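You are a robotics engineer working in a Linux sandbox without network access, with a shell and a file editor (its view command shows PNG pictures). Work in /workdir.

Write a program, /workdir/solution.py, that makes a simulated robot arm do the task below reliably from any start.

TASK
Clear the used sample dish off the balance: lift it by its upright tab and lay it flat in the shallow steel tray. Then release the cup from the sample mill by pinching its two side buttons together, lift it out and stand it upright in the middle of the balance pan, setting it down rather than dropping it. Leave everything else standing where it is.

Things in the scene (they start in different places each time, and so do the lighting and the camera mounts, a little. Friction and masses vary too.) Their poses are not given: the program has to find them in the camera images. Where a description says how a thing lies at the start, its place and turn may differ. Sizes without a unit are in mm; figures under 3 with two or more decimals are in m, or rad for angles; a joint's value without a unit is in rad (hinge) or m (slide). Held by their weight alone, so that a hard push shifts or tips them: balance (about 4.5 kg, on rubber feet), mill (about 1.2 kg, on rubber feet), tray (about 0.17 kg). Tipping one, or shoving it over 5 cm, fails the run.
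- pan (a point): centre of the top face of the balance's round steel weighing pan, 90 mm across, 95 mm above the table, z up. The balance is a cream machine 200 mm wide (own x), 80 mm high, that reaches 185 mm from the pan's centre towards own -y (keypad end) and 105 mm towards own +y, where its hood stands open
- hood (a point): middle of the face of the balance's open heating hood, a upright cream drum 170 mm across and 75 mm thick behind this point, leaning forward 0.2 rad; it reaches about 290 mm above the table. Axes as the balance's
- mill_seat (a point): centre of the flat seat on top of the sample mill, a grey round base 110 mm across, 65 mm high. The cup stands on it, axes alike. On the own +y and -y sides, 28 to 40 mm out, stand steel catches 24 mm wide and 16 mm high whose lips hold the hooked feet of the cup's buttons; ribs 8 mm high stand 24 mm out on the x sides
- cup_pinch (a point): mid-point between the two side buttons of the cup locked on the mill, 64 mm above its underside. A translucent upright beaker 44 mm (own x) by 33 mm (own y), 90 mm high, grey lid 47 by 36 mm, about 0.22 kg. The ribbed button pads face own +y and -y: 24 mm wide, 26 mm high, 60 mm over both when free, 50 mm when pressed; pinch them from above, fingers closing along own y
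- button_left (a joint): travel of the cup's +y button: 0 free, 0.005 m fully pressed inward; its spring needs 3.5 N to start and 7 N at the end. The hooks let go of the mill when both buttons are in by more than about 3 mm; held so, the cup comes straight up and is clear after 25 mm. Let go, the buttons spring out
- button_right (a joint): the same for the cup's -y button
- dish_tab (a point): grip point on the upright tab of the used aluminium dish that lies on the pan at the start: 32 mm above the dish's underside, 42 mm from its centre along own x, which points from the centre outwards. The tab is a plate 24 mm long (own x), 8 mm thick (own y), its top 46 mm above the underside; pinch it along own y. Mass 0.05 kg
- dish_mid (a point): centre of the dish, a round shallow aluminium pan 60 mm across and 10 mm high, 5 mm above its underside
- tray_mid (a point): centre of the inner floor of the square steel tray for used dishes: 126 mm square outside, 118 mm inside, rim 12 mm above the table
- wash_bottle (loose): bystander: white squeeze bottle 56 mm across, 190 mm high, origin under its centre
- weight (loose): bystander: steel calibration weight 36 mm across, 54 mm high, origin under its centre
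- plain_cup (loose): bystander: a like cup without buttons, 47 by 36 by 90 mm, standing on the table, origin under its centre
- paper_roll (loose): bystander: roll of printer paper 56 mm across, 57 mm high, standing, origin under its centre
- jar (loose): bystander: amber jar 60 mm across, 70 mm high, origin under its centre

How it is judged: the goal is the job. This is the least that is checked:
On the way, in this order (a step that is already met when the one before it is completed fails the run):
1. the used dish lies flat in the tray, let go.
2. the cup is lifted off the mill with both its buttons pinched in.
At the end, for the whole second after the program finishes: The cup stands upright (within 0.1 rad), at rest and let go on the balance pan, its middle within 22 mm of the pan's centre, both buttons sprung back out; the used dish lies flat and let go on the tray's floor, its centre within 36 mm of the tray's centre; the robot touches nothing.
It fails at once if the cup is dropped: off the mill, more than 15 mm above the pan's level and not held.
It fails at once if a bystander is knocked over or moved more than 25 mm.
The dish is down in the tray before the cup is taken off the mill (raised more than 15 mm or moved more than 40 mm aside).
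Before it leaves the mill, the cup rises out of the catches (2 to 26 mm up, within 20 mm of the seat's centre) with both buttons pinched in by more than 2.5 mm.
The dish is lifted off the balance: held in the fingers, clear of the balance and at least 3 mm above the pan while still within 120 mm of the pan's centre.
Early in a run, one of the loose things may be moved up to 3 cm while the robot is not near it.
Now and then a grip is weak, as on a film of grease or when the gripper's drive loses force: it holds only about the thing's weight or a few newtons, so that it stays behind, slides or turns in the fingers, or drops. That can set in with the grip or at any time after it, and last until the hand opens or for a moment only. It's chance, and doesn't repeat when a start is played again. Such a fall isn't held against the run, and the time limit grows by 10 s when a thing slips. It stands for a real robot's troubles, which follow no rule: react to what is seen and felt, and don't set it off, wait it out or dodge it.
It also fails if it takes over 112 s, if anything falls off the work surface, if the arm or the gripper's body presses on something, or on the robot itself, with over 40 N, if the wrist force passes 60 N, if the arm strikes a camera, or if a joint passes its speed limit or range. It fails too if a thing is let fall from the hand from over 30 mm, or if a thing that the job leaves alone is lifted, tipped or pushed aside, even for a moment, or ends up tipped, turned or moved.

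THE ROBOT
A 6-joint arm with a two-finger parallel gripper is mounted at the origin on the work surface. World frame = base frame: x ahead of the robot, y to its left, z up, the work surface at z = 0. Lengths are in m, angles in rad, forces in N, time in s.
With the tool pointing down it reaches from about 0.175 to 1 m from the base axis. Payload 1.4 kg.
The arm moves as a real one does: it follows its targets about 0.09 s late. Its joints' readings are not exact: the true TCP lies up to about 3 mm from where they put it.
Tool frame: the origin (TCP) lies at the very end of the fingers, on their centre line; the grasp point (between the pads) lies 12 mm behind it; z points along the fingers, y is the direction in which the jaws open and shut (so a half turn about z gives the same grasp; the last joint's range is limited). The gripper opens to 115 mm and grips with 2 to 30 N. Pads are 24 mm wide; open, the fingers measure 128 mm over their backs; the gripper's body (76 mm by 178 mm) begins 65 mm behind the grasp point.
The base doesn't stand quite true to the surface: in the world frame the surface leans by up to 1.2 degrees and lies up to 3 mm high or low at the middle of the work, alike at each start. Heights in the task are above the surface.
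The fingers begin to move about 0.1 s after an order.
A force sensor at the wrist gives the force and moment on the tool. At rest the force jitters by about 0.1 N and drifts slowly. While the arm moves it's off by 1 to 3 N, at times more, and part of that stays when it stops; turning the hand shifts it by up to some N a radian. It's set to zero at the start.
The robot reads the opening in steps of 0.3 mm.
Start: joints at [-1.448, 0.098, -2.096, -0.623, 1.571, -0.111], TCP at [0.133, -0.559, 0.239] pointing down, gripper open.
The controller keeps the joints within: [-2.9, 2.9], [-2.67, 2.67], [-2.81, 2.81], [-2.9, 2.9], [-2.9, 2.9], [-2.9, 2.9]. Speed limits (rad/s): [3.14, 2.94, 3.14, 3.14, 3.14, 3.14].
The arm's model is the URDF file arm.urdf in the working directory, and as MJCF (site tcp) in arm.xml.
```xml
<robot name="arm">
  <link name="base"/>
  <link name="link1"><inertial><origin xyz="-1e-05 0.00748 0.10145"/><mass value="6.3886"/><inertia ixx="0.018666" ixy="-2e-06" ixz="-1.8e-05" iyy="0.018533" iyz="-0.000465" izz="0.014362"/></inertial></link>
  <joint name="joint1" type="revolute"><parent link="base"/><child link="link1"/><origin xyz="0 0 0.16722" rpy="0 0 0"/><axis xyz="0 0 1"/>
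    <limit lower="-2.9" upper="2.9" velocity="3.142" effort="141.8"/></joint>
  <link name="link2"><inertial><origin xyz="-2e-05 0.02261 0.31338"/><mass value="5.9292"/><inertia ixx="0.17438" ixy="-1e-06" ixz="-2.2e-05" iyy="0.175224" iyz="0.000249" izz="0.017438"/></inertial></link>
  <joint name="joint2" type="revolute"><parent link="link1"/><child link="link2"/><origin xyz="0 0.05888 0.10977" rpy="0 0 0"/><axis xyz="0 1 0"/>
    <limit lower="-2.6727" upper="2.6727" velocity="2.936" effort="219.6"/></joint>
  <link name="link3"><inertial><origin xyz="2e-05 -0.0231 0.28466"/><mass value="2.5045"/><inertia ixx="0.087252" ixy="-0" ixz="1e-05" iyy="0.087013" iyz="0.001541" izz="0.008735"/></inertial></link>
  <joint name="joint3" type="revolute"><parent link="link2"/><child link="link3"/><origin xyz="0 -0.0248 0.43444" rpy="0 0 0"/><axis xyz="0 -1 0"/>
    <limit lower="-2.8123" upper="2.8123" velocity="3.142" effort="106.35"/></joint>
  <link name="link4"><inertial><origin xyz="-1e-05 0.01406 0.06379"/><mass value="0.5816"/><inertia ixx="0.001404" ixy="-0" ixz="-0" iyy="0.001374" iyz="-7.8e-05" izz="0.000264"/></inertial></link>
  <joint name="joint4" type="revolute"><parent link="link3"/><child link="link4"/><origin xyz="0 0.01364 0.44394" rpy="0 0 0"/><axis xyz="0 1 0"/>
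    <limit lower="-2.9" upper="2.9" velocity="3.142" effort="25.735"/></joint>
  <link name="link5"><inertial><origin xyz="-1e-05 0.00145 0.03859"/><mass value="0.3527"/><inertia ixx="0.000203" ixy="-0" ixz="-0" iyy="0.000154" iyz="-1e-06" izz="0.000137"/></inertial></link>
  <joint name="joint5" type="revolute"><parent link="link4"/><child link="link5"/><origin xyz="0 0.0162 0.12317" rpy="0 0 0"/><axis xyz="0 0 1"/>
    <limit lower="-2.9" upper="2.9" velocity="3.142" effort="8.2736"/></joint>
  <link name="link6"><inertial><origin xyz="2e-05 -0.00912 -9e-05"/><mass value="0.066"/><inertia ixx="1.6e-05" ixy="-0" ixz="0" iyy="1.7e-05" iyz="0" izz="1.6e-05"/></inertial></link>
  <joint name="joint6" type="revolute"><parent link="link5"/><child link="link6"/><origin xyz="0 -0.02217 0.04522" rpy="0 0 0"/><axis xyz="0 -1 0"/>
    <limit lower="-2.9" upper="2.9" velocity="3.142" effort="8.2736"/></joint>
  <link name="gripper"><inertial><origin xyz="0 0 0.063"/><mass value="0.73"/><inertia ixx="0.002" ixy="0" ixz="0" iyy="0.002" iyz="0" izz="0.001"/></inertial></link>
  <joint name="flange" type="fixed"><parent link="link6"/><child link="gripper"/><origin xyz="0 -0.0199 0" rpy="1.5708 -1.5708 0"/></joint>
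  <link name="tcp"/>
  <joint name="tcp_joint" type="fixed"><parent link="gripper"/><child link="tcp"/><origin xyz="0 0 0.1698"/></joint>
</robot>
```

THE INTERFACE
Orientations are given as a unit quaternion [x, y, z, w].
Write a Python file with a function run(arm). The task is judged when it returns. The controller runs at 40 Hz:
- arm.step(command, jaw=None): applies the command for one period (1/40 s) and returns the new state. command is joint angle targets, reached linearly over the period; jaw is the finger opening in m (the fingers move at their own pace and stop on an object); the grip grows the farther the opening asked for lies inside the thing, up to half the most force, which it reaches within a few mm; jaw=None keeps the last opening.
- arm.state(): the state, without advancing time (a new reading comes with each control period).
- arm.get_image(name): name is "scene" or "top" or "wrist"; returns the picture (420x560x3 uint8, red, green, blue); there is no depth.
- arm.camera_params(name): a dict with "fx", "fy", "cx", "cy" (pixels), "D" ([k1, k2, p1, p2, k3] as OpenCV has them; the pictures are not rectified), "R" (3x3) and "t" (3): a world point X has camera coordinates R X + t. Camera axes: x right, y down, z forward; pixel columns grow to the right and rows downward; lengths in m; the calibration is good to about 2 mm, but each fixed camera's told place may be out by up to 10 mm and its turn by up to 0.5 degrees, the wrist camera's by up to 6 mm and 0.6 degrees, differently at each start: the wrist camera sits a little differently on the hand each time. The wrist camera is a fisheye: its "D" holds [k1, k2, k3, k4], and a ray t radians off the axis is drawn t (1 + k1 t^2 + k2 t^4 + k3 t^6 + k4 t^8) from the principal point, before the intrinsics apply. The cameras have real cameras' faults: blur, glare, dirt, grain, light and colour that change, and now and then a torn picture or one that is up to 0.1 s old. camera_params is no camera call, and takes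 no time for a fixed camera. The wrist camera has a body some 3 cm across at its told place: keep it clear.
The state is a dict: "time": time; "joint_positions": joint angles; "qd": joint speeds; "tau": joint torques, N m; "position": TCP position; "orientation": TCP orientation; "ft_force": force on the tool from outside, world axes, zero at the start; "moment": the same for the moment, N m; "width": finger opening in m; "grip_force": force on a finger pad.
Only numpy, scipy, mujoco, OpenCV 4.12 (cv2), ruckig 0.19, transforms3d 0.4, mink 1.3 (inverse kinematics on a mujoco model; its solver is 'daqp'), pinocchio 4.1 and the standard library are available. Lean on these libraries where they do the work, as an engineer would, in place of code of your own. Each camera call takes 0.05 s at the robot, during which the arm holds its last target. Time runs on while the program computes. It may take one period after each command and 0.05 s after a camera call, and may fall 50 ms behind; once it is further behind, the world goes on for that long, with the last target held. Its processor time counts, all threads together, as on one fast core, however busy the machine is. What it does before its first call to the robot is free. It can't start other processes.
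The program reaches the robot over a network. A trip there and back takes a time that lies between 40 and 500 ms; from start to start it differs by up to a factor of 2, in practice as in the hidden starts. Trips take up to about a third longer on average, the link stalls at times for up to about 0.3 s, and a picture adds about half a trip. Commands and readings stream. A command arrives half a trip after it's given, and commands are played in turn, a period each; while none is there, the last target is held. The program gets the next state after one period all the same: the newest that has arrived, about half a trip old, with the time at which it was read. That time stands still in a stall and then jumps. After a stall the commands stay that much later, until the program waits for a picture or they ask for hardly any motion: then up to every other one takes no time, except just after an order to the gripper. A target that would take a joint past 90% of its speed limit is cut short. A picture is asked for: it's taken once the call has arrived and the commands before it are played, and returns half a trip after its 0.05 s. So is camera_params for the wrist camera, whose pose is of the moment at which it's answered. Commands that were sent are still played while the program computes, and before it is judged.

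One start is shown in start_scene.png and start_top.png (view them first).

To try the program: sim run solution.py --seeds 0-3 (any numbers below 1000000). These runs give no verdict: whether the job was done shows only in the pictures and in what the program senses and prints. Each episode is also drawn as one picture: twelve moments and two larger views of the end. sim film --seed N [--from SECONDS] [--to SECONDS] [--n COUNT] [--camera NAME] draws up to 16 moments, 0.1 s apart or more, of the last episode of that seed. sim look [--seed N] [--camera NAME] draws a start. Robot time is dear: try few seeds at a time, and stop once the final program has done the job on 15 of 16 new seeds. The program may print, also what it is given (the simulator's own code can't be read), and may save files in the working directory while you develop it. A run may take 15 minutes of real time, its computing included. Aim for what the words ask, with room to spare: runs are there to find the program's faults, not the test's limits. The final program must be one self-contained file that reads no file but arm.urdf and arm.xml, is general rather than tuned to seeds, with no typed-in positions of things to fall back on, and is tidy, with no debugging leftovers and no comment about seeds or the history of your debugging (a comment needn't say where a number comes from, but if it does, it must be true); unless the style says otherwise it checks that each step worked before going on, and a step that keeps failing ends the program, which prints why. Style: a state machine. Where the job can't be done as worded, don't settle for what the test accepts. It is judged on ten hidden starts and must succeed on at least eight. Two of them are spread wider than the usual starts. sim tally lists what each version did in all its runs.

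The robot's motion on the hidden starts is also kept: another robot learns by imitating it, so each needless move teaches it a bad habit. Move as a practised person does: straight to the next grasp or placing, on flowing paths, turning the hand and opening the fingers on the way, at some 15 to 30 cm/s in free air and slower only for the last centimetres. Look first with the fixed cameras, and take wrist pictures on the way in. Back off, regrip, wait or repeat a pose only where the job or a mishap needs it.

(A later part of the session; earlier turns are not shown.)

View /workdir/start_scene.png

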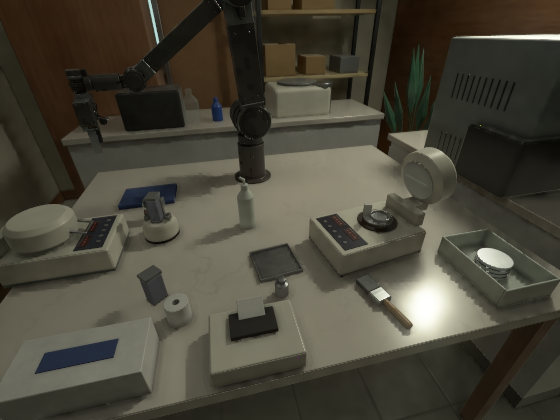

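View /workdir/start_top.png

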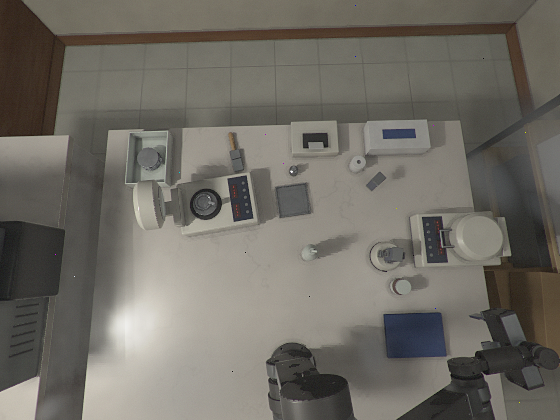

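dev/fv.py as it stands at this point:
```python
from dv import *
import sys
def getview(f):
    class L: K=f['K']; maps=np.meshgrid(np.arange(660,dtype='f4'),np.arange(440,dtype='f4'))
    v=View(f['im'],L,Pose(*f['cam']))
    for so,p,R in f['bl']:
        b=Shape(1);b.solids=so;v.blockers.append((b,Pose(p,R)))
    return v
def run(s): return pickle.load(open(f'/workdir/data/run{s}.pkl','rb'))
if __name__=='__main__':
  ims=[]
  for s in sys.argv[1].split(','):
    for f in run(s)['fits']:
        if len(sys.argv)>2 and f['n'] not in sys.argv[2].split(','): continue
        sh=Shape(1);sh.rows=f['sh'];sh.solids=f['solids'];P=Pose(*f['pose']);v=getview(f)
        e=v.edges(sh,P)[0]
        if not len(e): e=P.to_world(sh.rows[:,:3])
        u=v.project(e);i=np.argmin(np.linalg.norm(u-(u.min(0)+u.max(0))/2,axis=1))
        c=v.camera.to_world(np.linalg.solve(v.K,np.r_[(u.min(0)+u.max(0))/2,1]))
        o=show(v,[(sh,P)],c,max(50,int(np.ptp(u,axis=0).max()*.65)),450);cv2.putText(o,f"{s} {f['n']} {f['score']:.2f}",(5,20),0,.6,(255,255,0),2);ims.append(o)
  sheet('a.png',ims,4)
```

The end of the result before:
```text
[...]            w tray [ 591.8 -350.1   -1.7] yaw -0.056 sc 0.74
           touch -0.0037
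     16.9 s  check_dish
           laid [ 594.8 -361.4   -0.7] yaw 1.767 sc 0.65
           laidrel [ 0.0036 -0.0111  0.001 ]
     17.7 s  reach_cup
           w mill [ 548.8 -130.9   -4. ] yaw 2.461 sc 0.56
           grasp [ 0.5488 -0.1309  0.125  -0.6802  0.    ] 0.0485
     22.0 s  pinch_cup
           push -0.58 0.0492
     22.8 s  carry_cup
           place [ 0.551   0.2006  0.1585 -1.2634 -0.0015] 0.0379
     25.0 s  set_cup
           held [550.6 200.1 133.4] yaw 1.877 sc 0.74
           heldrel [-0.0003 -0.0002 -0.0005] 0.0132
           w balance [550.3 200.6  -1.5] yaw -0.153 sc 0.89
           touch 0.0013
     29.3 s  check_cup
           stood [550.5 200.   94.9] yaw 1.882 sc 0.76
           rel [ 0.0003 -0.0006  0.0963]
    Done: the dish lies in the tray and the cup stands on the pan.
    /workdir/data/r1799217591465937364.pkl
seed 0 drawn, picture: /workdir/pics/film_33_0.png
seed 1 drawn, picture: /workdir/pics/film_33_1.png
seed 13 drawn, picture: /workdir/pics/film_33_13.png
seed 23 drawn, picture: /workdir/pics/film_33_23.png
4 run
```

```bash
cd /workdir/dev; python fv.py 0,1,13,23 "w dish,w tray,w mill,stood"; cat > pl.py <<'E'
from fv import *
import sys
rows=[]
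for s in sys.argv[1].split(','):
    L=run(s)['log'];A=np.array([np.r_[r['time'],r['position'],r['ft_force'],r['width'],r['grip_force']] for q,j,r in L])
    o=np.full((330,1800,3),255,'u1');k=1780/max(A[-1,0],33)
    def pl(y,c): cv2.polylines(o,[np.c_[A[:,0]*k,y].astype('i4')],False,c,1,cv2.LINE_AA)
    for t in range(0,int(A[-1,0])+1): cv2.line(o,(int(t*k),0),(int(t*k),330),(230,230,230));cv2.putText(o,str(t),(int(t*k),328),0,.35,(0,0,0))
    for f in(-5,0,5,10): cv2.line(o,(0,120-f*8),(1800,120-f*8),(200,200,200))
    for i,c in zip((4,5,6),((255,0,0),(0,160,0),(0,0,255))): pl(120-A[:,i]*8,c)
    v=np.r_[0,np.linalg.norm(np.diff(A[:,1:4],axis=0),axis=1)/np.maximum(np.diff(A[:,0]),.02)]
    pl(315-v*400,(0,0,0));pl(315-A[:,3]*500,(255,120,0));pl(315-A[:,7]*1000,(200,0,200));cv2.putText(o,s,(5,20),0,.7,(0,0,0),2);rows.append(o)
sheet('b.png',rows,1)
E
python pl.py 0,1,13,23
```

View /workdir/dev/a.png

View /workdir/dev/b.png

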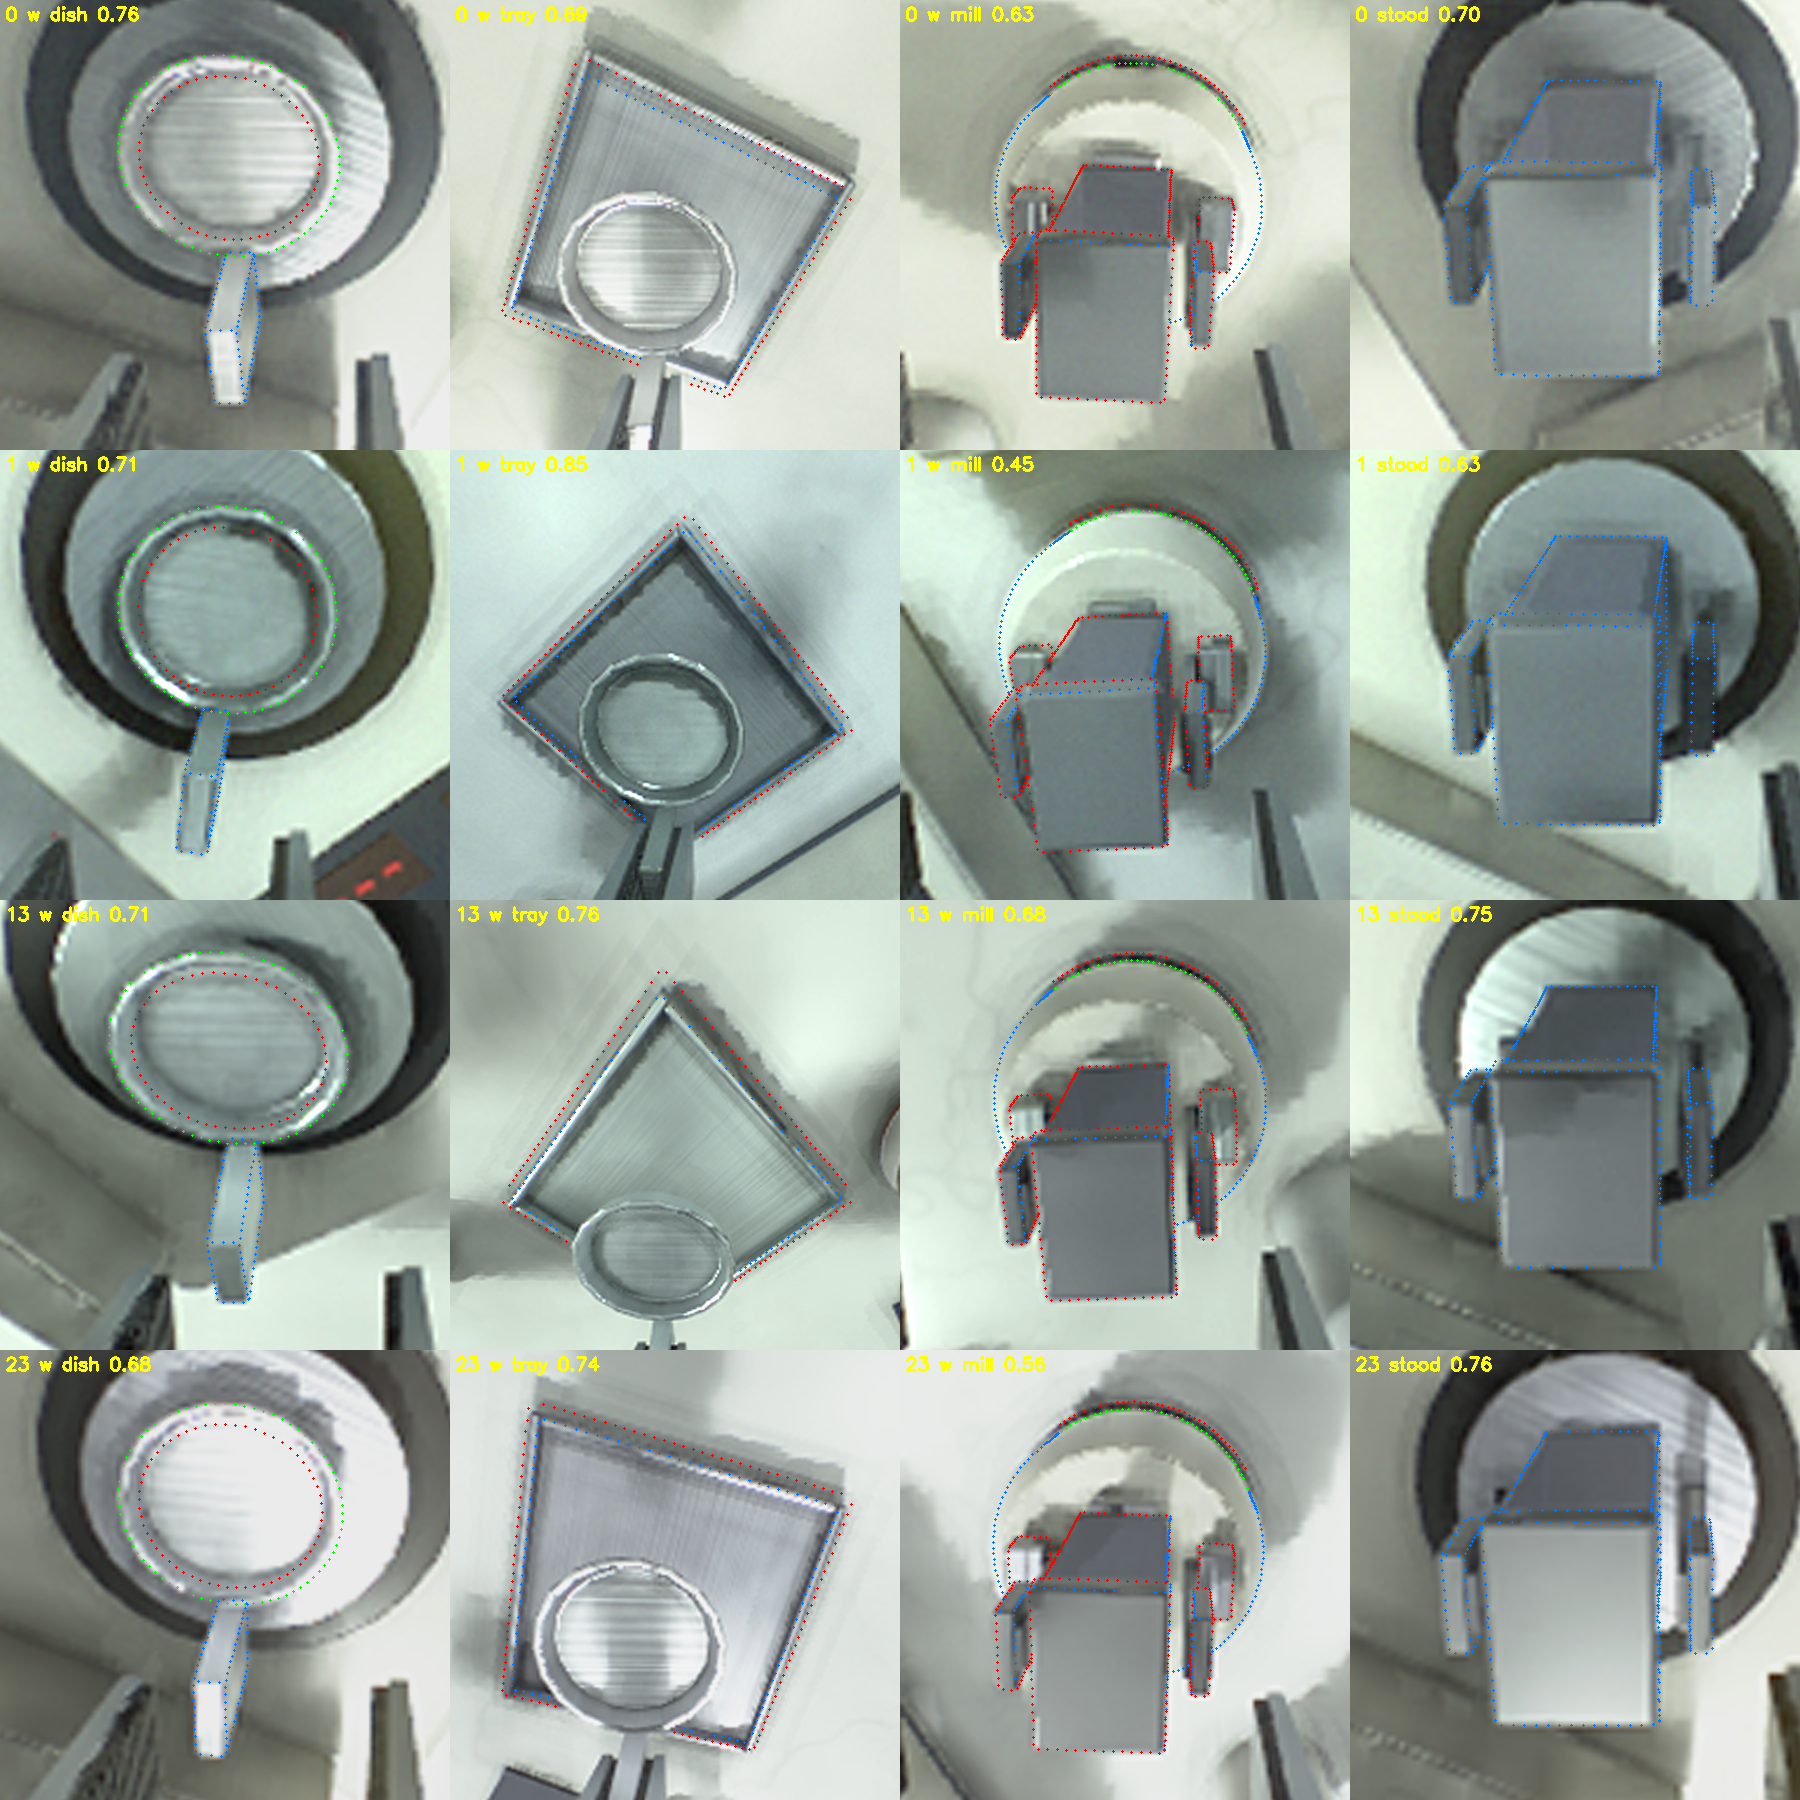

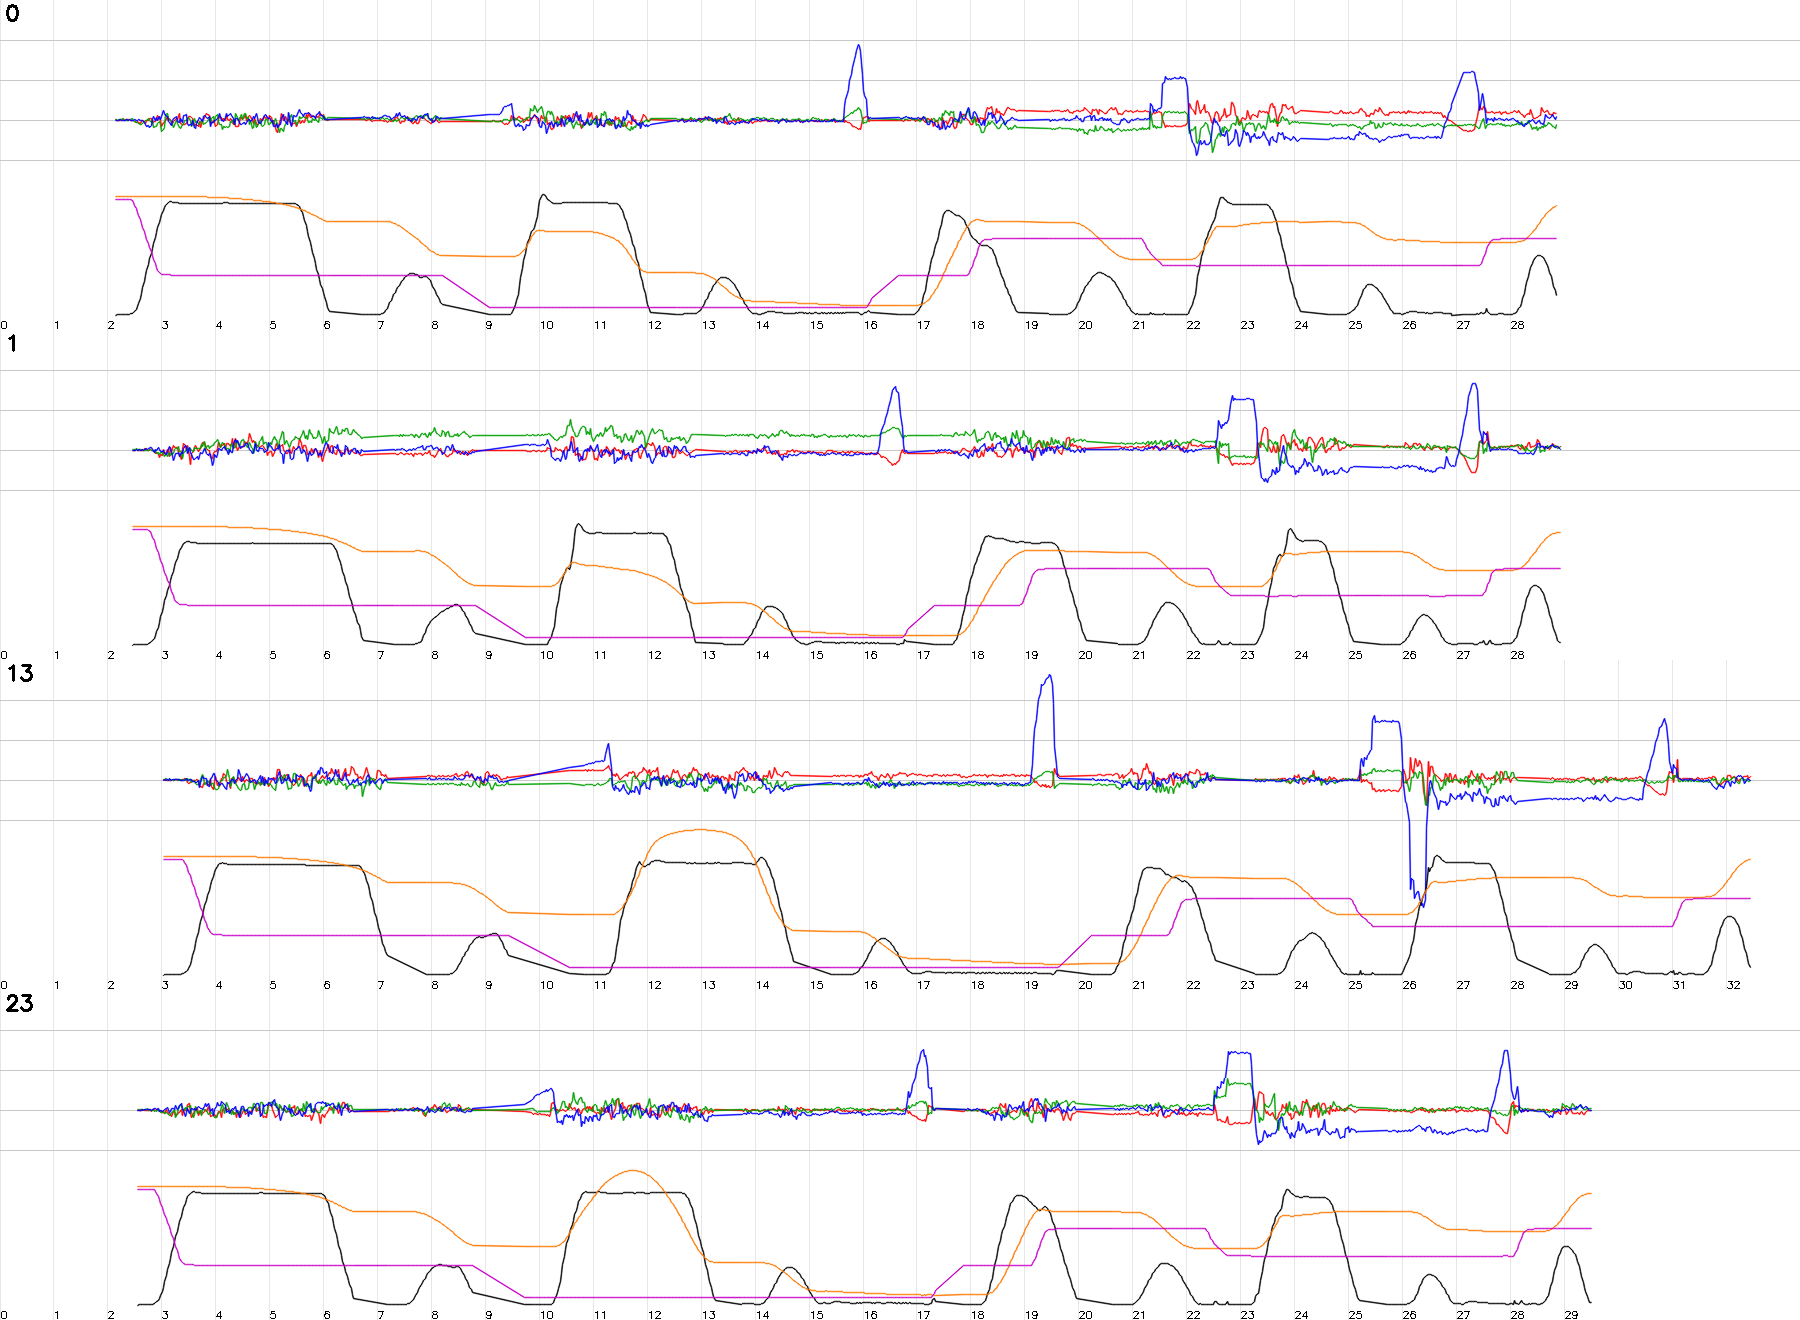

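```bash
cd /workdir; sim film --seed 13 --from 25.6 --to 26.8 --n 12 --camera wrist; cd dev; python - <<'E'
from fv import *
import os;os.chdir('/workdir')
m=mujoco.MjModel.from_xml_path('arm.xml');dd=mujoco.MjData(m)
for s,t0,t1 in((13,24.4,26.7),(0,21,22.6)):
    L=[l for l in run(s)['log'] if t0<l[2]['time']<t1];T0=tool(L[14][2])
    for q,j,r in L[::1 if s==13 else 2]:
        T=tool(r);dd.qpos[:]=q;mujoco.mj_kinematics(m,dd)
        print('%.2f'%r['time'],(T0.to_own(dd.site_xpos[0])*1e3).round(1),(T0.to_own(T.p)*1e3).round(1),(Rotation.from_matrix(T0.R.T@T.R).as_rotvec()*1e3).round(0),(r['ft_force']@T.R).round(1),(r['moment']@T.R).round(2),round(r['width']*1e3,1),round(r['grip_force'],1))
E
```

```text
picture: /workdir/pics/part_0_13.png
24.43 [ 0.2 -0.1 -0.1] [ -0.    0.1 -22.5] [-0. -0. -0.] [ 0.1 -0.1  0. ] [0. 0. 0.] 76.1 0.0
24.45 [ 0.2 -0.1  0.4] [ -0.1   0.1 -20. ] [-0. -0. -0.] [-0.4 -0.3 -0.3] [ 0.  0. -0.] 76.1 0.0
24.48 [ 0.2 -0.1  0.8] [ -0.1   0.1 -17.7] [-0. -0. -0.] [-0.1  0.2  0.1] [-0.01 -0.   -0.  ] 76.1 0.0
24.50 [ 0.2 -0.1  1.1] [ -0.1   0.1 -15.5] [-0. -0. -0.] [ 0.6  0.3 -0.2] [-0.    0.01  0.  ] 76.1 0.0
24.52 [ 0.2 -0.1  1.3] [ -0.1   0.1 -13.3] [-0. -0. -0.] [0.2 0.1 0.1] [0.   0.   0.01] 76.1 0.0
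24.55 [ 0.2 -0.1  1.5] [ -0.1   0.1 -11.3] [-1. -1. -0.] [0.3 0.  0.1] [0.01 0.01 0.  ] 76.1 0.0
24.57 [ 0.2 -0.1  1.6] [-0.1  0.1 -9.4] [-1. -1. -0.] [ 0.1 -0.1  0.3] [0.   0.   0.01] 76.1 0.0
24.60 [ 0.2 -0.1  1.6] [-0.1  0.1 -7.7] [-1. -1. -0.] [0.1 0.3 0.6] [ 0.  0. -0.] 76.1 0.0
24.62 [ 0.2 -0.1  1.6] [-0.1  0.1 -6.2] [-1. -1.  0.] [ 0.2 -0.2  0.5] [-0.    0.    0.01] 76.1 0.0
24.65 [ 0.2 -0.1  1.6] [-0.1  0.1 -4.7] [-1. -1. -0.] [ 0.2 -0.3  0.2] [-0.    0.    0.01] 76.1 0.0
24.68 [ 0.2 -0.1  1.6] [-0.1  0.1 -3.5] [-0. -0.  0.] [-0.  -0.2  0.1] [-0.    0.01 -0.  ] 76.1 0.0
24.70 [ 0.2 -0.1  1.6] [-0.1  0.1 -2.4] [-0. -0. -0.] [0.3 0.  0.2] [ 0.    0.01 -0.  ] 76.1 0.0
24.73 [ 0.2 -0.1  1.6] [-0.1  0.1 -1.5] [-0. -0. -0.] [ 0.4 -0.1  0.1] [0.   0.   0.01] 76.1 0.0
24.75 [ 0.2 -0.1  1.6] [-0.   0.  -0.7] [-0. -0. -0.] [ 0.4 -0.1  0.1] [-0.    0.   -0.01] 76.1 0.0
24.77 [ 0.2 -0.1  1.6] [0. 0. 0.] [0. 0. 0.] [ 0.1 -0.   0.1] [-0.    0.01  0.01] 76.1 0.0
24.80 [ 0.2 -0.1  1.6] [ 0.  -0.   0.5] [ 0.  0. -0.] [0.1 0.1 0.4] [ 0.  0. -0.] 76.1 0.0
24.82 [ 0.2 -0.1  1.6] [ 0.1 -0.1  0.9] [ 0.  0. -0.] [0.  0.2 0.1] [0.   0.01 0.01] 76.1 0.0
24.85 [ 0.2 -0.1  1.6] [ 0.1 -0.1  1.2] [ 0.  0. -0.] [-0.  -0.   0.1] [0.   0.01 0.  ] 76.1 0.0
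24.88 [ 0.2 -0.1  1.6] [ 0.1 -0.1  1.4] [ 1.  1. -0.] [ 0.2 -0.1  0.1] [ 0.  0. -0.] 76.1 0.0
24.90 [ 0.2 -0.1  1.6] [ 0.2 -0.2  1.4] [ 1.  1. -0.] [ 0.1 -0.1  0. ] [-0.    0.01 -0.01] 76.1 0.0
24.93 [ 0.2 -0.1  1.6] [ 0.2 -0.2  1.4] [ 1.  1. -0.] [-0.1 -0.1  0. ] [-0.    0.01  0.01] 76.1 0.0
24.95 [ 0.2 -0.1  1.6] [ 0.2 -0.2  1.4] [ 1.  1. -0.] [-0.1 -0.1  0.1] [-0. -0.  0.] 76.1 0.0
24.98 [ 0.2 -0.1  1.6] [ 0.3 -0.3  1.3] [ 1.  1. -0.] [-0.  -0.1  0. ] [0.01 0.01 0.  ] 76.1 0.0
25.00 [ 0.2 -0.1  1.6] [ 0.3 -0.3  1.3] [ 1.  1. -0.] [-0.1 -0.1  0.1] [ 0.01  0.   -0.  ] 76.1 0.0
25.02 [ 0.2 -0.1  1.6] [ 0.3 -0.3  1.3] [ 1.  1. -0.] [-0.1 -0.1 -0. ] [-0. -0. -0.] 76.1 0.0
25.05 [ 0.2 -0.1  1.6] [ 0.3 -0.3  1.3] [ 1.  1. -0.] [ 0.  -0.1  0. ] [ 0. -0. -0.] 75.8 0.0
25.07 [ 0.2 -0.1  1.6] [ 0.3 -0.3  1.3] [ 1.  1. -0.] [-0.1 -0.  -0.1] [ 0.   -0.01  0.  ] 74.2 0.0
25.10 [ 0.2 -0.1  1.6] [ 0.3 -0.3  1.3] [1. 1. 0.] [ 0.  -0.   0.1] [ 0. -0.  0.] 71.6 0.0
25.12 [ 0.2 -0.1  1.6] [ 0.3 -0.3  1.3] [ 1.  1. -0.] [ 0.  -0.1  0.1] [ 0.  0. -0.] 68.4 0.0
25.15 [ 0.2 -0.1  1.6] [ 0.3 -0.3  1.3] [ 1.  1. -0.] [-0.  0.  0.] [-0.  0. -0.] 65.7 0.0
25.18 [ 0.2 -0.1  1.6] [ 0.3 -0.3  1.3] [ 1.  1. -0.] [ 0.1 -0.   0. ] [-0.01  0.01  0.01] 63.6 0.0
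25.20 [ 0.2 -0.1  1.6] [ 0.3 -0.3  1.3] [ 1.  1. -0.] [ 0.4 -0.6  0.1] [ 0.19  0.06 -0.01] 61.7 0.7
25.23 [ 0.2 -0.1  1.6] [ 0.4 -0.5  1.1] [ 2.  2. -0.] [-0.  -1.4 -2.1] [ 0.33 -0.01 -0.02] 60.4 1.9
25.25 [ 0.2 -0.1  1.6] [ 0.4 -0.5  1.1] [ 2.  2. -0.] [-0.7  0.  -2.6] [-0.05 -0.13 -0.  ] 58.8 4.0
25.27 [ 0.2 -0.1  1.6] [ 0.4 -0.5  1.1] [ 2.  2. -0.] [-0.5 -0.3 -1.7] [-0.02 -0.11  0.  ] 57.5 4.4
25.30 [ 0.2 -0.1  1.6] [ 0.4 -0.5  1.1] [ 2.  2. -0.] [-0.8 -0.1 -2.8] [-0.06 -0.16  0.  ] 56.1 4.8
25.32 [ 0.2 -0.1  1.6] [ 0.4 -0.5  1.1] [ 2.  2. -0.] [-0.5 -0.2 -2.6] [-0.04 -0.16 -0.01] 55.1 5.3
25.35 [ 0.2 -0.1  1.6] [ 0.4 -0.5  1.1] [ 2.  2. -0.] [-0.8 -0.1 -3.1] [-0.08 -0.17  0.01] 53.7 5.7
25.38 [ 0.2 -0.1  1.6] [ 0.4 -0.5  1.1] [ 2.  2. -0.] [-0.9 -0.  -3.2] [-0.09 -0.18  0.  ] 52.4 6.1
25.40 [ 0.2 -0.1  1.6] [ 0.4 -0.5  1.1] [ 2.  2. -0.] [-1.   0.1 -3.7] [-0.09 -0.2   0.01] 51.3 6.6
25.43 [ 0.2 -0.1  1.6] [ 0.4 -0.5  1.1] [ 2.  2. -0.] [-0.9  0.  -3.9] [-0.1  -0.21  0.  ] 50.0 7.0
25.45 [ 0.2 -0.1  1.6] [ 0.5 -0.6  1. ] [ 2.  2. -0.] [-1.6  0.7 -7.4] [-0.36 -0.39 -0.02] 48.9 15.3
25.48 [ 0.2 -0.1  1.6] [ 0.5 -0.6  1. ] [ 2.  2. -0.] [-1.7  0.5 -8.1] [-0.29 -0.38 -0.01] 48.9 14.9
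25.50 [ 0.2 -0.1  1.6] [ 0.5 -0.6  1. ] [ 2.  2. -0.] [-1.4  1.  -7.1] [-0.34 -0.37 -0.01] 48.9 14.9
25.52 [ 0.2 -0.1  1.6] [ 0.5 -0.6  1. ] [ 2.  2. -0.] [-1.5  0.9 -7.3] [-0.35 -0.38 -0.01] 48.9 14.9
25.55 [ 0.2 -0.1  1.6] [ 0.5 -0.6  1. ] [ 2.  2. -0.] [-1.6  0.8 -7.3] [-0.33 -0.37 -0.01] 48.9 14.9
25.57 [ 0.2 -0.1  1.6] [ 0.5 -0.6  1. ] [ 2.  2. -0.] [-1.4  0.8 -7.1] [-0.33 -0.37 -0.  ] 48.9 14.9
25.60 [ 0.2 -0.1  1.4] [ 0.5 -0.6  1. ] [ 2.  2. -0.] [-1.6  0.9 -7.3] [-0.34 -0.38 -0.01] 48.9 14.9
25.62 [ 0.2 -0.1  1.1] [ 0.5 -0.6  1. ] [ 2.  2. -0.] [-1.4  0.9 -7.4] [-0.34 -0.38 -0.01] 48.9 14.9
25.65 [ 0.2 -0.1  0.7] [ 0.5 -0.6  1. ] [ 2.  2. -0.] [-1.4  0.8 -7.4] [-0.34 -0.37 -0.01] 48.9 14.9
25.68 [ 0.2 -0.1  0. ] [ 0.5 -0.6  1. ] [ 2.  2. -0.] [-1.5  0.9 -7.4] [-0.34 -0.37 -0.01] 48.9 14.9
25.70 [ 0.2 -0.1 -0.9] [ 0.5 -0.6  1. ] [ 2.  2. -0.] [-1.5  0.8 -7.4] [-0.34 -0.38 -0.01] 48.9 14.9
25.73 [ 0.1 -0.1 -2.1] [ 0.5 -0.6  1. ] [ 2.  2. -0.] [-1.6  0.8 -7.4] [-0.34 -0.37 -0.01] 48.9 14.9
25.75 [ 0.1 -0.1 -3.7] [ 0.5 -0.6  1. ] [ 2.  2. -0.] [-1.5  0.7 -7.3] [-0.34 -0.38 -0.  ] 48.9 14.9
25.77 [ 0.1 -0.1 -5.6] [ 0.5 -0.6  1. ] [ 2.  2. -0.] [-1.6  0.8 -7.3] [-0.34 -0.37 -0.01] 48.9 14.9
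25.80 [ 0.1 -0.1 -7.8] [ 0.5 -0.6  1. ] [ 2.  2. -0.] [-1.5  0.9 -7.2] [-0.33 -0.37 -0.02] 48.9 14.9
25.82 [  0.1  -0.1 -10.3] [ 0.5 -0.6  1. ] [ 2.  2. -0.] [-1.5  0.8 -7.4] [-0.34 -0.38 -0.01] 48.9 14.9
25.85 [  0.1  -0.1 -13.2] [ 0.5 -0.6  1. ] [ 2.  2. -0.] [-1.6  0.8 -7.3] [-0.34 -0.37 -0.  ] 48.9 14.9
25.88 [  0.1  -0.1 -16.4] [ 0.5 -0.6  1. ] [ 2.  2. -0.] [-1.5  0.8 -7.3] [-0.34 -0.37 -0.  ] 48.9 14.9
25.90 [  0.1  -0.1 -19.9] [ 0.5 -0.6  1. ] [ 2.  2. -0.] [-1.6  0.9 -7.3] [-0.33 -0.37 -0.01] 48.9 14.9
25.93 [  0.1  -0.1 -23.8] [ 0.5 -0.6  1. ] [ 2.  2. -0.] [-1.6  0.9 -7.4] [-0.33 -0.38 -0.01] 48.9 14.9
25.95 [  0.1  -0.1 -28. ] [ 0.5 -0.6  1. ] [ 2.  2. -0.] [-1.5  0.7 -6.9] [-0.33 -0.36 -0.  ] 48.9 14.9
25.98 [  0.1  -0.1 -32.5] [ 0.5 -0.5  1. ] [ 2.  2. -0.] [-1.1  0.4 -5.1] [-0.21 -0.28 -0.  ] 48.9 14.9
26.00 [  0.1  -0.1 -37.3] [ 0.4 -0.5  0.9] [ 2.  2. -0.] [ 0.  -1.1 -2.1] [ 0.2  -0.01 -0.01] 48.9 14.9
26.02 [  0.1  -0.1 -42.5] [ 0.2 -0.2  0.9] [ 1.  1. -0.] [ 0.8 -1.1  0.6] [ 0.19  0.13 -0.  ] 48.9 14.9
26.05 [  0.1  -0.1 -48. ] [-0.2  0.2  0.8] [-0. -0. -0.] [ 0.5 -0.3  2.7] [0.03 0.03 0.01] 48.9 14.9
26.07 [ -0.1  -0.2 -53.8] [-0.7  0.7  0.7] [-2. -2. -0.] [-0.1  0.4  2.9] [-0.01 -0.01  0.  ] 48.9 14.9
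26.10 [ -5.5  -2.2 -55.8] [-1.1  1.2  0.1] [-4. -4. -0.] [0.4 0.1 3.7] [0.02 0.12 0.01] 48.9 14.9
26.12 [-11.3  -4.4 -56.8] [-1.3  1.6 -1. ] [-5. -4. -0.] [1.5 0.3 5.3] [ 0.08  0.36 -0.01] 48.9 14.9
26.15 [-17.5  -6.7 -57.6] [-1.8  2.  -2.2] [-6. -6. -0.] [ 1.8 -2.4 13.7] [0.71 0.49 0.04] 48.7 14.9
26.18 [-23.8  -9.1 -58.3] [-2.4  2.3 -3.9] [-7. -8. -0.] [ 0.3 -1.6 12.3] [0.55 0.13 0.03] 48.7 14.9
26.20 [-30.2 -11.5 -58.9] [-2.8  2.7 -6. ] [-8. -9. -0.] [ 0.1 -0.9 12.5] [ 0.49 -0.04  0.02] 48.7 14.9
26.23 [-36.7 -13.9 -59.5] [-3.2  2.9 -8.5] [ -9. -10.  -0.] [-0.1 -2.3 14.8] [ 0.75 -0.1   0.03] 48.7 14.9
26.25 [-43.2 -16.4 -60. ] [ -3.4   2.9 -11.7] [ -9. -11.  -0.] [ 0.3 -3.  14.4] [0.85 0.01 0.01] 48.7 14.9
26.27 [-49.7 -18.8 -60.4] [ -3.4   3.  -15.3] [ -9. -11.  -0.] [ 0.6 -1.8 13.9] [0.64 0.01 0.  ] 48.7 14.9
26.30 [-56.3 -21.3 -60.9] [ -3.4   3.  -19.2] [ -9. -11.  -0.] [ 0.4 -2.  13.9] [0.72 0.01 0.01] 48.7 14.9
26.32 [-62.8 -23.7 -61.3] [ -3.4   3.  -23.5] [ -9. -11.  -0.] [-0.  -2.8 14.7] [0.78 0.01 0.01] 48.7 14.9
26.35 [-69.4 -26.2 -61.7] [ -3.5   3.  -28. ] [ -9. -11.  -0.] [ 0.1 -2.2 15.6] [0.77 0.03 0.01] 48.7 14.9
26.38 [-75.9 -28.6 -62.1] [ -3.6   3.2 -32.7] [-10. -11.  -0.] [-0.5 -1.  15.4] [0.5  0.   0.01] 48.7 14.9
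26.40 [-82.5 -31.1 -62.4] [ -3.7   3.5 -37.7] [-11. -11.  -0.] [-0.4  1.1 16. ] [0.2  0.02 0.  ] 48.7 14.9
26.43 [-89.  -33.6 -62.8] [ -4.    3.4 -42.9] [-11. -10.   1.] [ 2.1  3.3 15. ] [-0.17  0.37 -0.01] 48.9 14.9
26.45 [-95.5 -36.  -63.1] [ -5.3   2.2 -48.2] [-10.  -6.   4.] [2.  4.  5.9] [-0.45  0.28 -0.  ] 48.7 14.9
26.48 [-102.1  -38.5  -63.4] [ -7.7  -1.  -53.6] [-3. -2.  5.] [ 2.4 -1.5  2. ] [0.48 0.21 0.01] 48.9 14.9
26.50 [-108.6  -40.9  -63.7] [-11.1  -4.2 -58.1] [3. 4. 5.] [1.9 0.3 0.5] [-0.09  0.22  0.01] 48.9 14.9
26.52 [-115.2  -43.4  -64. ] [-15.7  -7.6 -61.4] [7. 7. 5.] [ 1.4 -1.3  0.1] [0.04 0.17 0.  ] 48.7 14.9
26.55 [-121.7  -45.9  -64.3] [-21.5 -10.6 -63.4] [9. 9. 5.] [ 1.4 -1.2  0.9] [0.04 0.13 0.01] 48.7 14.9
26.57 [-128.3  -48.3  -64.6] [-28.  -13.2 -64.3] [9. 9. 4.] [-0.1 -1.   1.4] [0.04 0.06 0.01] 48.7 14.9
26.60 [-134.8  -50.8  -64.8] [-34.9 -15.6 -64.5] [8. 8. 3.] [-0.4 -0.9  1.8] [0.   0.02 0.01] 48.7 14.9
26.62 [-141.4  -53.2  -65.1] [-42.1 -17.7 -64.3] [7. 7. 3.] [ 0.4 -0.4  2.3] [0.06 0.01 0.  ] 48.7 14.9
26.65 [-147.9  -55.7  -65.4] [-49.3 -19.8 -63.9] [5. 5. 2.] [ 0.2 -0.3  3. ] [-0.01 -0.   -0.  ] 48.7 14.9
26.68 [-154.5  -58.2  -65.6] [-56.4 -21.9 -63.4] [4. 4. 1.] [ 0.6 -0.2  3.7] [-0.01 -0.02  0.  ] 48.7 14.9
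21.01 [0.2 0.1 0.3] [0.2 0.1 0.1] [-1.  1.  0.] [-0.3 -1.4  0. ] [ 0.05 -0.   -0.01] 76.1 0.0
21.06 [0.2 0.1 0.3] [ 0.2 -0.   0.1] [-0.  0.  0.] [-0.3 -1.6 -0.1] [ 0.05 -0.01 -0.01] 76.1 0.0
21.11 [0.2 0.1 0.3] [ 0.1 -0.1  0. ] [0. 0. 0.] [-0.3 -1.6 -0.2] [ 0.03 -0.   -0.01] 76.1 0.0
21.16 [0.2 0.1 0.3] [ 0.1 -0.1 -0. ] [0. 0. 0.] [-0.3 -1.6 -0.1] [ 0.05 -0.01 -0.  ] 76.1 0.0
21.21 [0.2 0.1 0.3] [ 0.1 -0.1 -0. ] [0. 0. 0.] [-0.3 -1.6 -0.1] [ 0.04 -0.01 -0.01] 73.4 0.0
21.26 [0.2 0.1 0.3] [ 0.1 -0.1  0. ] [0. 0. 0.] [-0.3 -1.6 -0.1] [ 0.05 -0.01 -0.  ] 67.6 0.0
21.31 [0.2 0.1 0.3] [ 0.1 -0.1  0. ] [0. 0. 0.] [-0.2 -1.5 -0.1] [ 0.02  0.01 -0.02] 63.0 0.1
21.36 [0.2 0.1 0.3] [0. 0. 0.] [0. 0. 0.] [-0.4 -0.8 -1.7] [-0.04  0.01 -0.02] 59.9 3.4
21.41 [0.2 0.1 0.3] [ 0.  -0.1 -0. ] [ 0.  0. -0.] [-0.3 -1.  -1.3] [ 0.03  0.   -0.02] 57.2 4.6
21.46 [0.2 0.1 0.3] [ 0.  -0.1 -0.1] [ 0.  0. -0.] [-0.4 -1.2 -1.3] [ 0.05  0.   -0.02] 54.5 5.5
21.51 [0.2 0.1 0.3] [ 0.  -0.1 -0.1] [ 1.  0. -0.] [-0.3 -1.3 -1.4] [ 0.06  0.   -0.02] 52.1 6.3
21.56 [0.2 0.1 0.3] [-0.  -0.1 -0.1] [ 1. -0. -0.] [-0.2  0.3 -4.6] [-0.31  0.   -0.02] 49.5 10.8
21.61 [0.2 0.1 0.3] [-0.1 -0.1 -0.2] [ 1. -0. -0.] [ 0.2  1.4 -5.4] [-0.5   0.09 -0.02] 49.2 14.9
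21.66 [0.2 0.1 0.3] [-0.1 -0.1 -0.2] [ 1. -0. -0.] [ 0.2  1.3 -5.1] [-0.52  0.1  -0.03] 49.2 14.9
21.71 [0.2 0.  0.1] [-0.1 -0.1 -0.2] [ 1. -0. -0.] [ 0.1  1.2 -5.1] [-0.52  0.11 -0.03] 49.2 14.9
21.76 [ 0.2  0.  -0.6] [-0.1 -0.1 -0.2] [ 1. -0. -0.] [ 0.2  1.3 -5.2] [-0.51  0.1  -0.02] 49.2 14.9
21.81 [ 0.2  0.  -2.2] [-0.1 -0.1 -0.2] [ 1. -0. -0.] [ 0.2  1.2 -5.2] [-0.51  0.1  -0.03] 49.2 14.9
21.86 [ 0.2  0.  -5. ] [-0.1 -0.1 -0.2] [ 1. -0. -0.] [ 0.2  1.1 -5.2] [-0.52  0.09 -0.03] 49.2 14.9
21.91 [ 0.2  0.  -9.1] [-0.1 -0.1 -0.2] [ 1. -0. -0.] [ 0.1  1.2 -5.2] [-0.52  0.1  -0.03] 49.2 14.9
21.96 [  0.2   0.  -14.5] [-0.1 -0.1 -0.2] [ 1. -0. -0.] [-0.   1.2 -5.2] [-0.51  0.1  -0.03] 49.2 14.9
22.01 [  0.2   0.  -21.3] [-0.1 -0.1 -0.2] [ 1. -0. -0.] [-0.1  0.8 -4. ] [-0.42  0.06 -0.02] 49.2 14.9
22.06 [  0.2   0.  -29.3] [ 0.2  0.2 -0.3] [-0.  1. -0.] [-0.8 -2.5  1.2] [ 0.21 -0.09 -0.02] 49.2 14.9
22.11 [  0.2   0.  -38.7] [ 0.7  1.1 -0.8] [-4.  3. -0.] [-0.4 -1.9  2.8] [ 0.05 -0.01 -0.02] 49.2 15.0
22.16 [  0.2   0.  -49.4] [ 1.1  1.9 -2.7] [-7.  4. -0.] [-0.2 -1.1  3.6] [ 0.03 -0.01 -0.01] 49.2 15.0
22.21 [ -3.9   4.1 -57.2] [ 1.4  2.  -6.9] [-6.  5. -0.] [-0.5 -3.8  4.1] [ 0.57 -0.03 -0.01] 48.9 14.9
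22.26 [-12.9  13.  -59.2] [  1.2   1.8 -13.1] [-6.  4. -0.] [-0.1 -1.5  2.5] [ 0.04 -0.02 -0.02] 49.2 14.9
22.31 [-22.5  22.4 -60.6] [  1.1   1.7 -20.8] [-6.  4. -0.] [-0.8 -1.4  2.8] [ 0.04 -0.02 -0.01] 49.2 15.0
22.36 [-32.2  32.  -61.7] [  0.9   1.5 -29.7] [-5.  3. -0.] [-0.6 -0.8  3.1] [ 0.05 -0.02 -0.01] 49.2 15.0
22.41 [-42.   41.7 -62.7] [  0.9   1.4 -39.8] [-4.  3. -0.] [-0.2 -1.5  3. ] [ 0.06 -0.02 -0.01] 49.2 15.0
22.46 [-51.8  51.4 -63.6] [ -0.2   1.7 -50.7] [-2.  2. -1.] [ 1.6 -2.2  2. ] [0.17 0.19 0.  ] 49.2 15.0
22.51 [-61.6  61.  -64.4] [ -6.    4.7 -60.2] [ 5. -2. -7.] [ 1.3 -3.  -0.1] [ 0.21  0.12 -0.  ] 49.2 15.0
22.56 [-71.4  70.7 -65.2] [-15.2  11.7 -65.4] [ 10.  -5. -20.] [ 0.4 -2.6  0.2] [0.15 0.03 0.  ] 49.2 15.0
```

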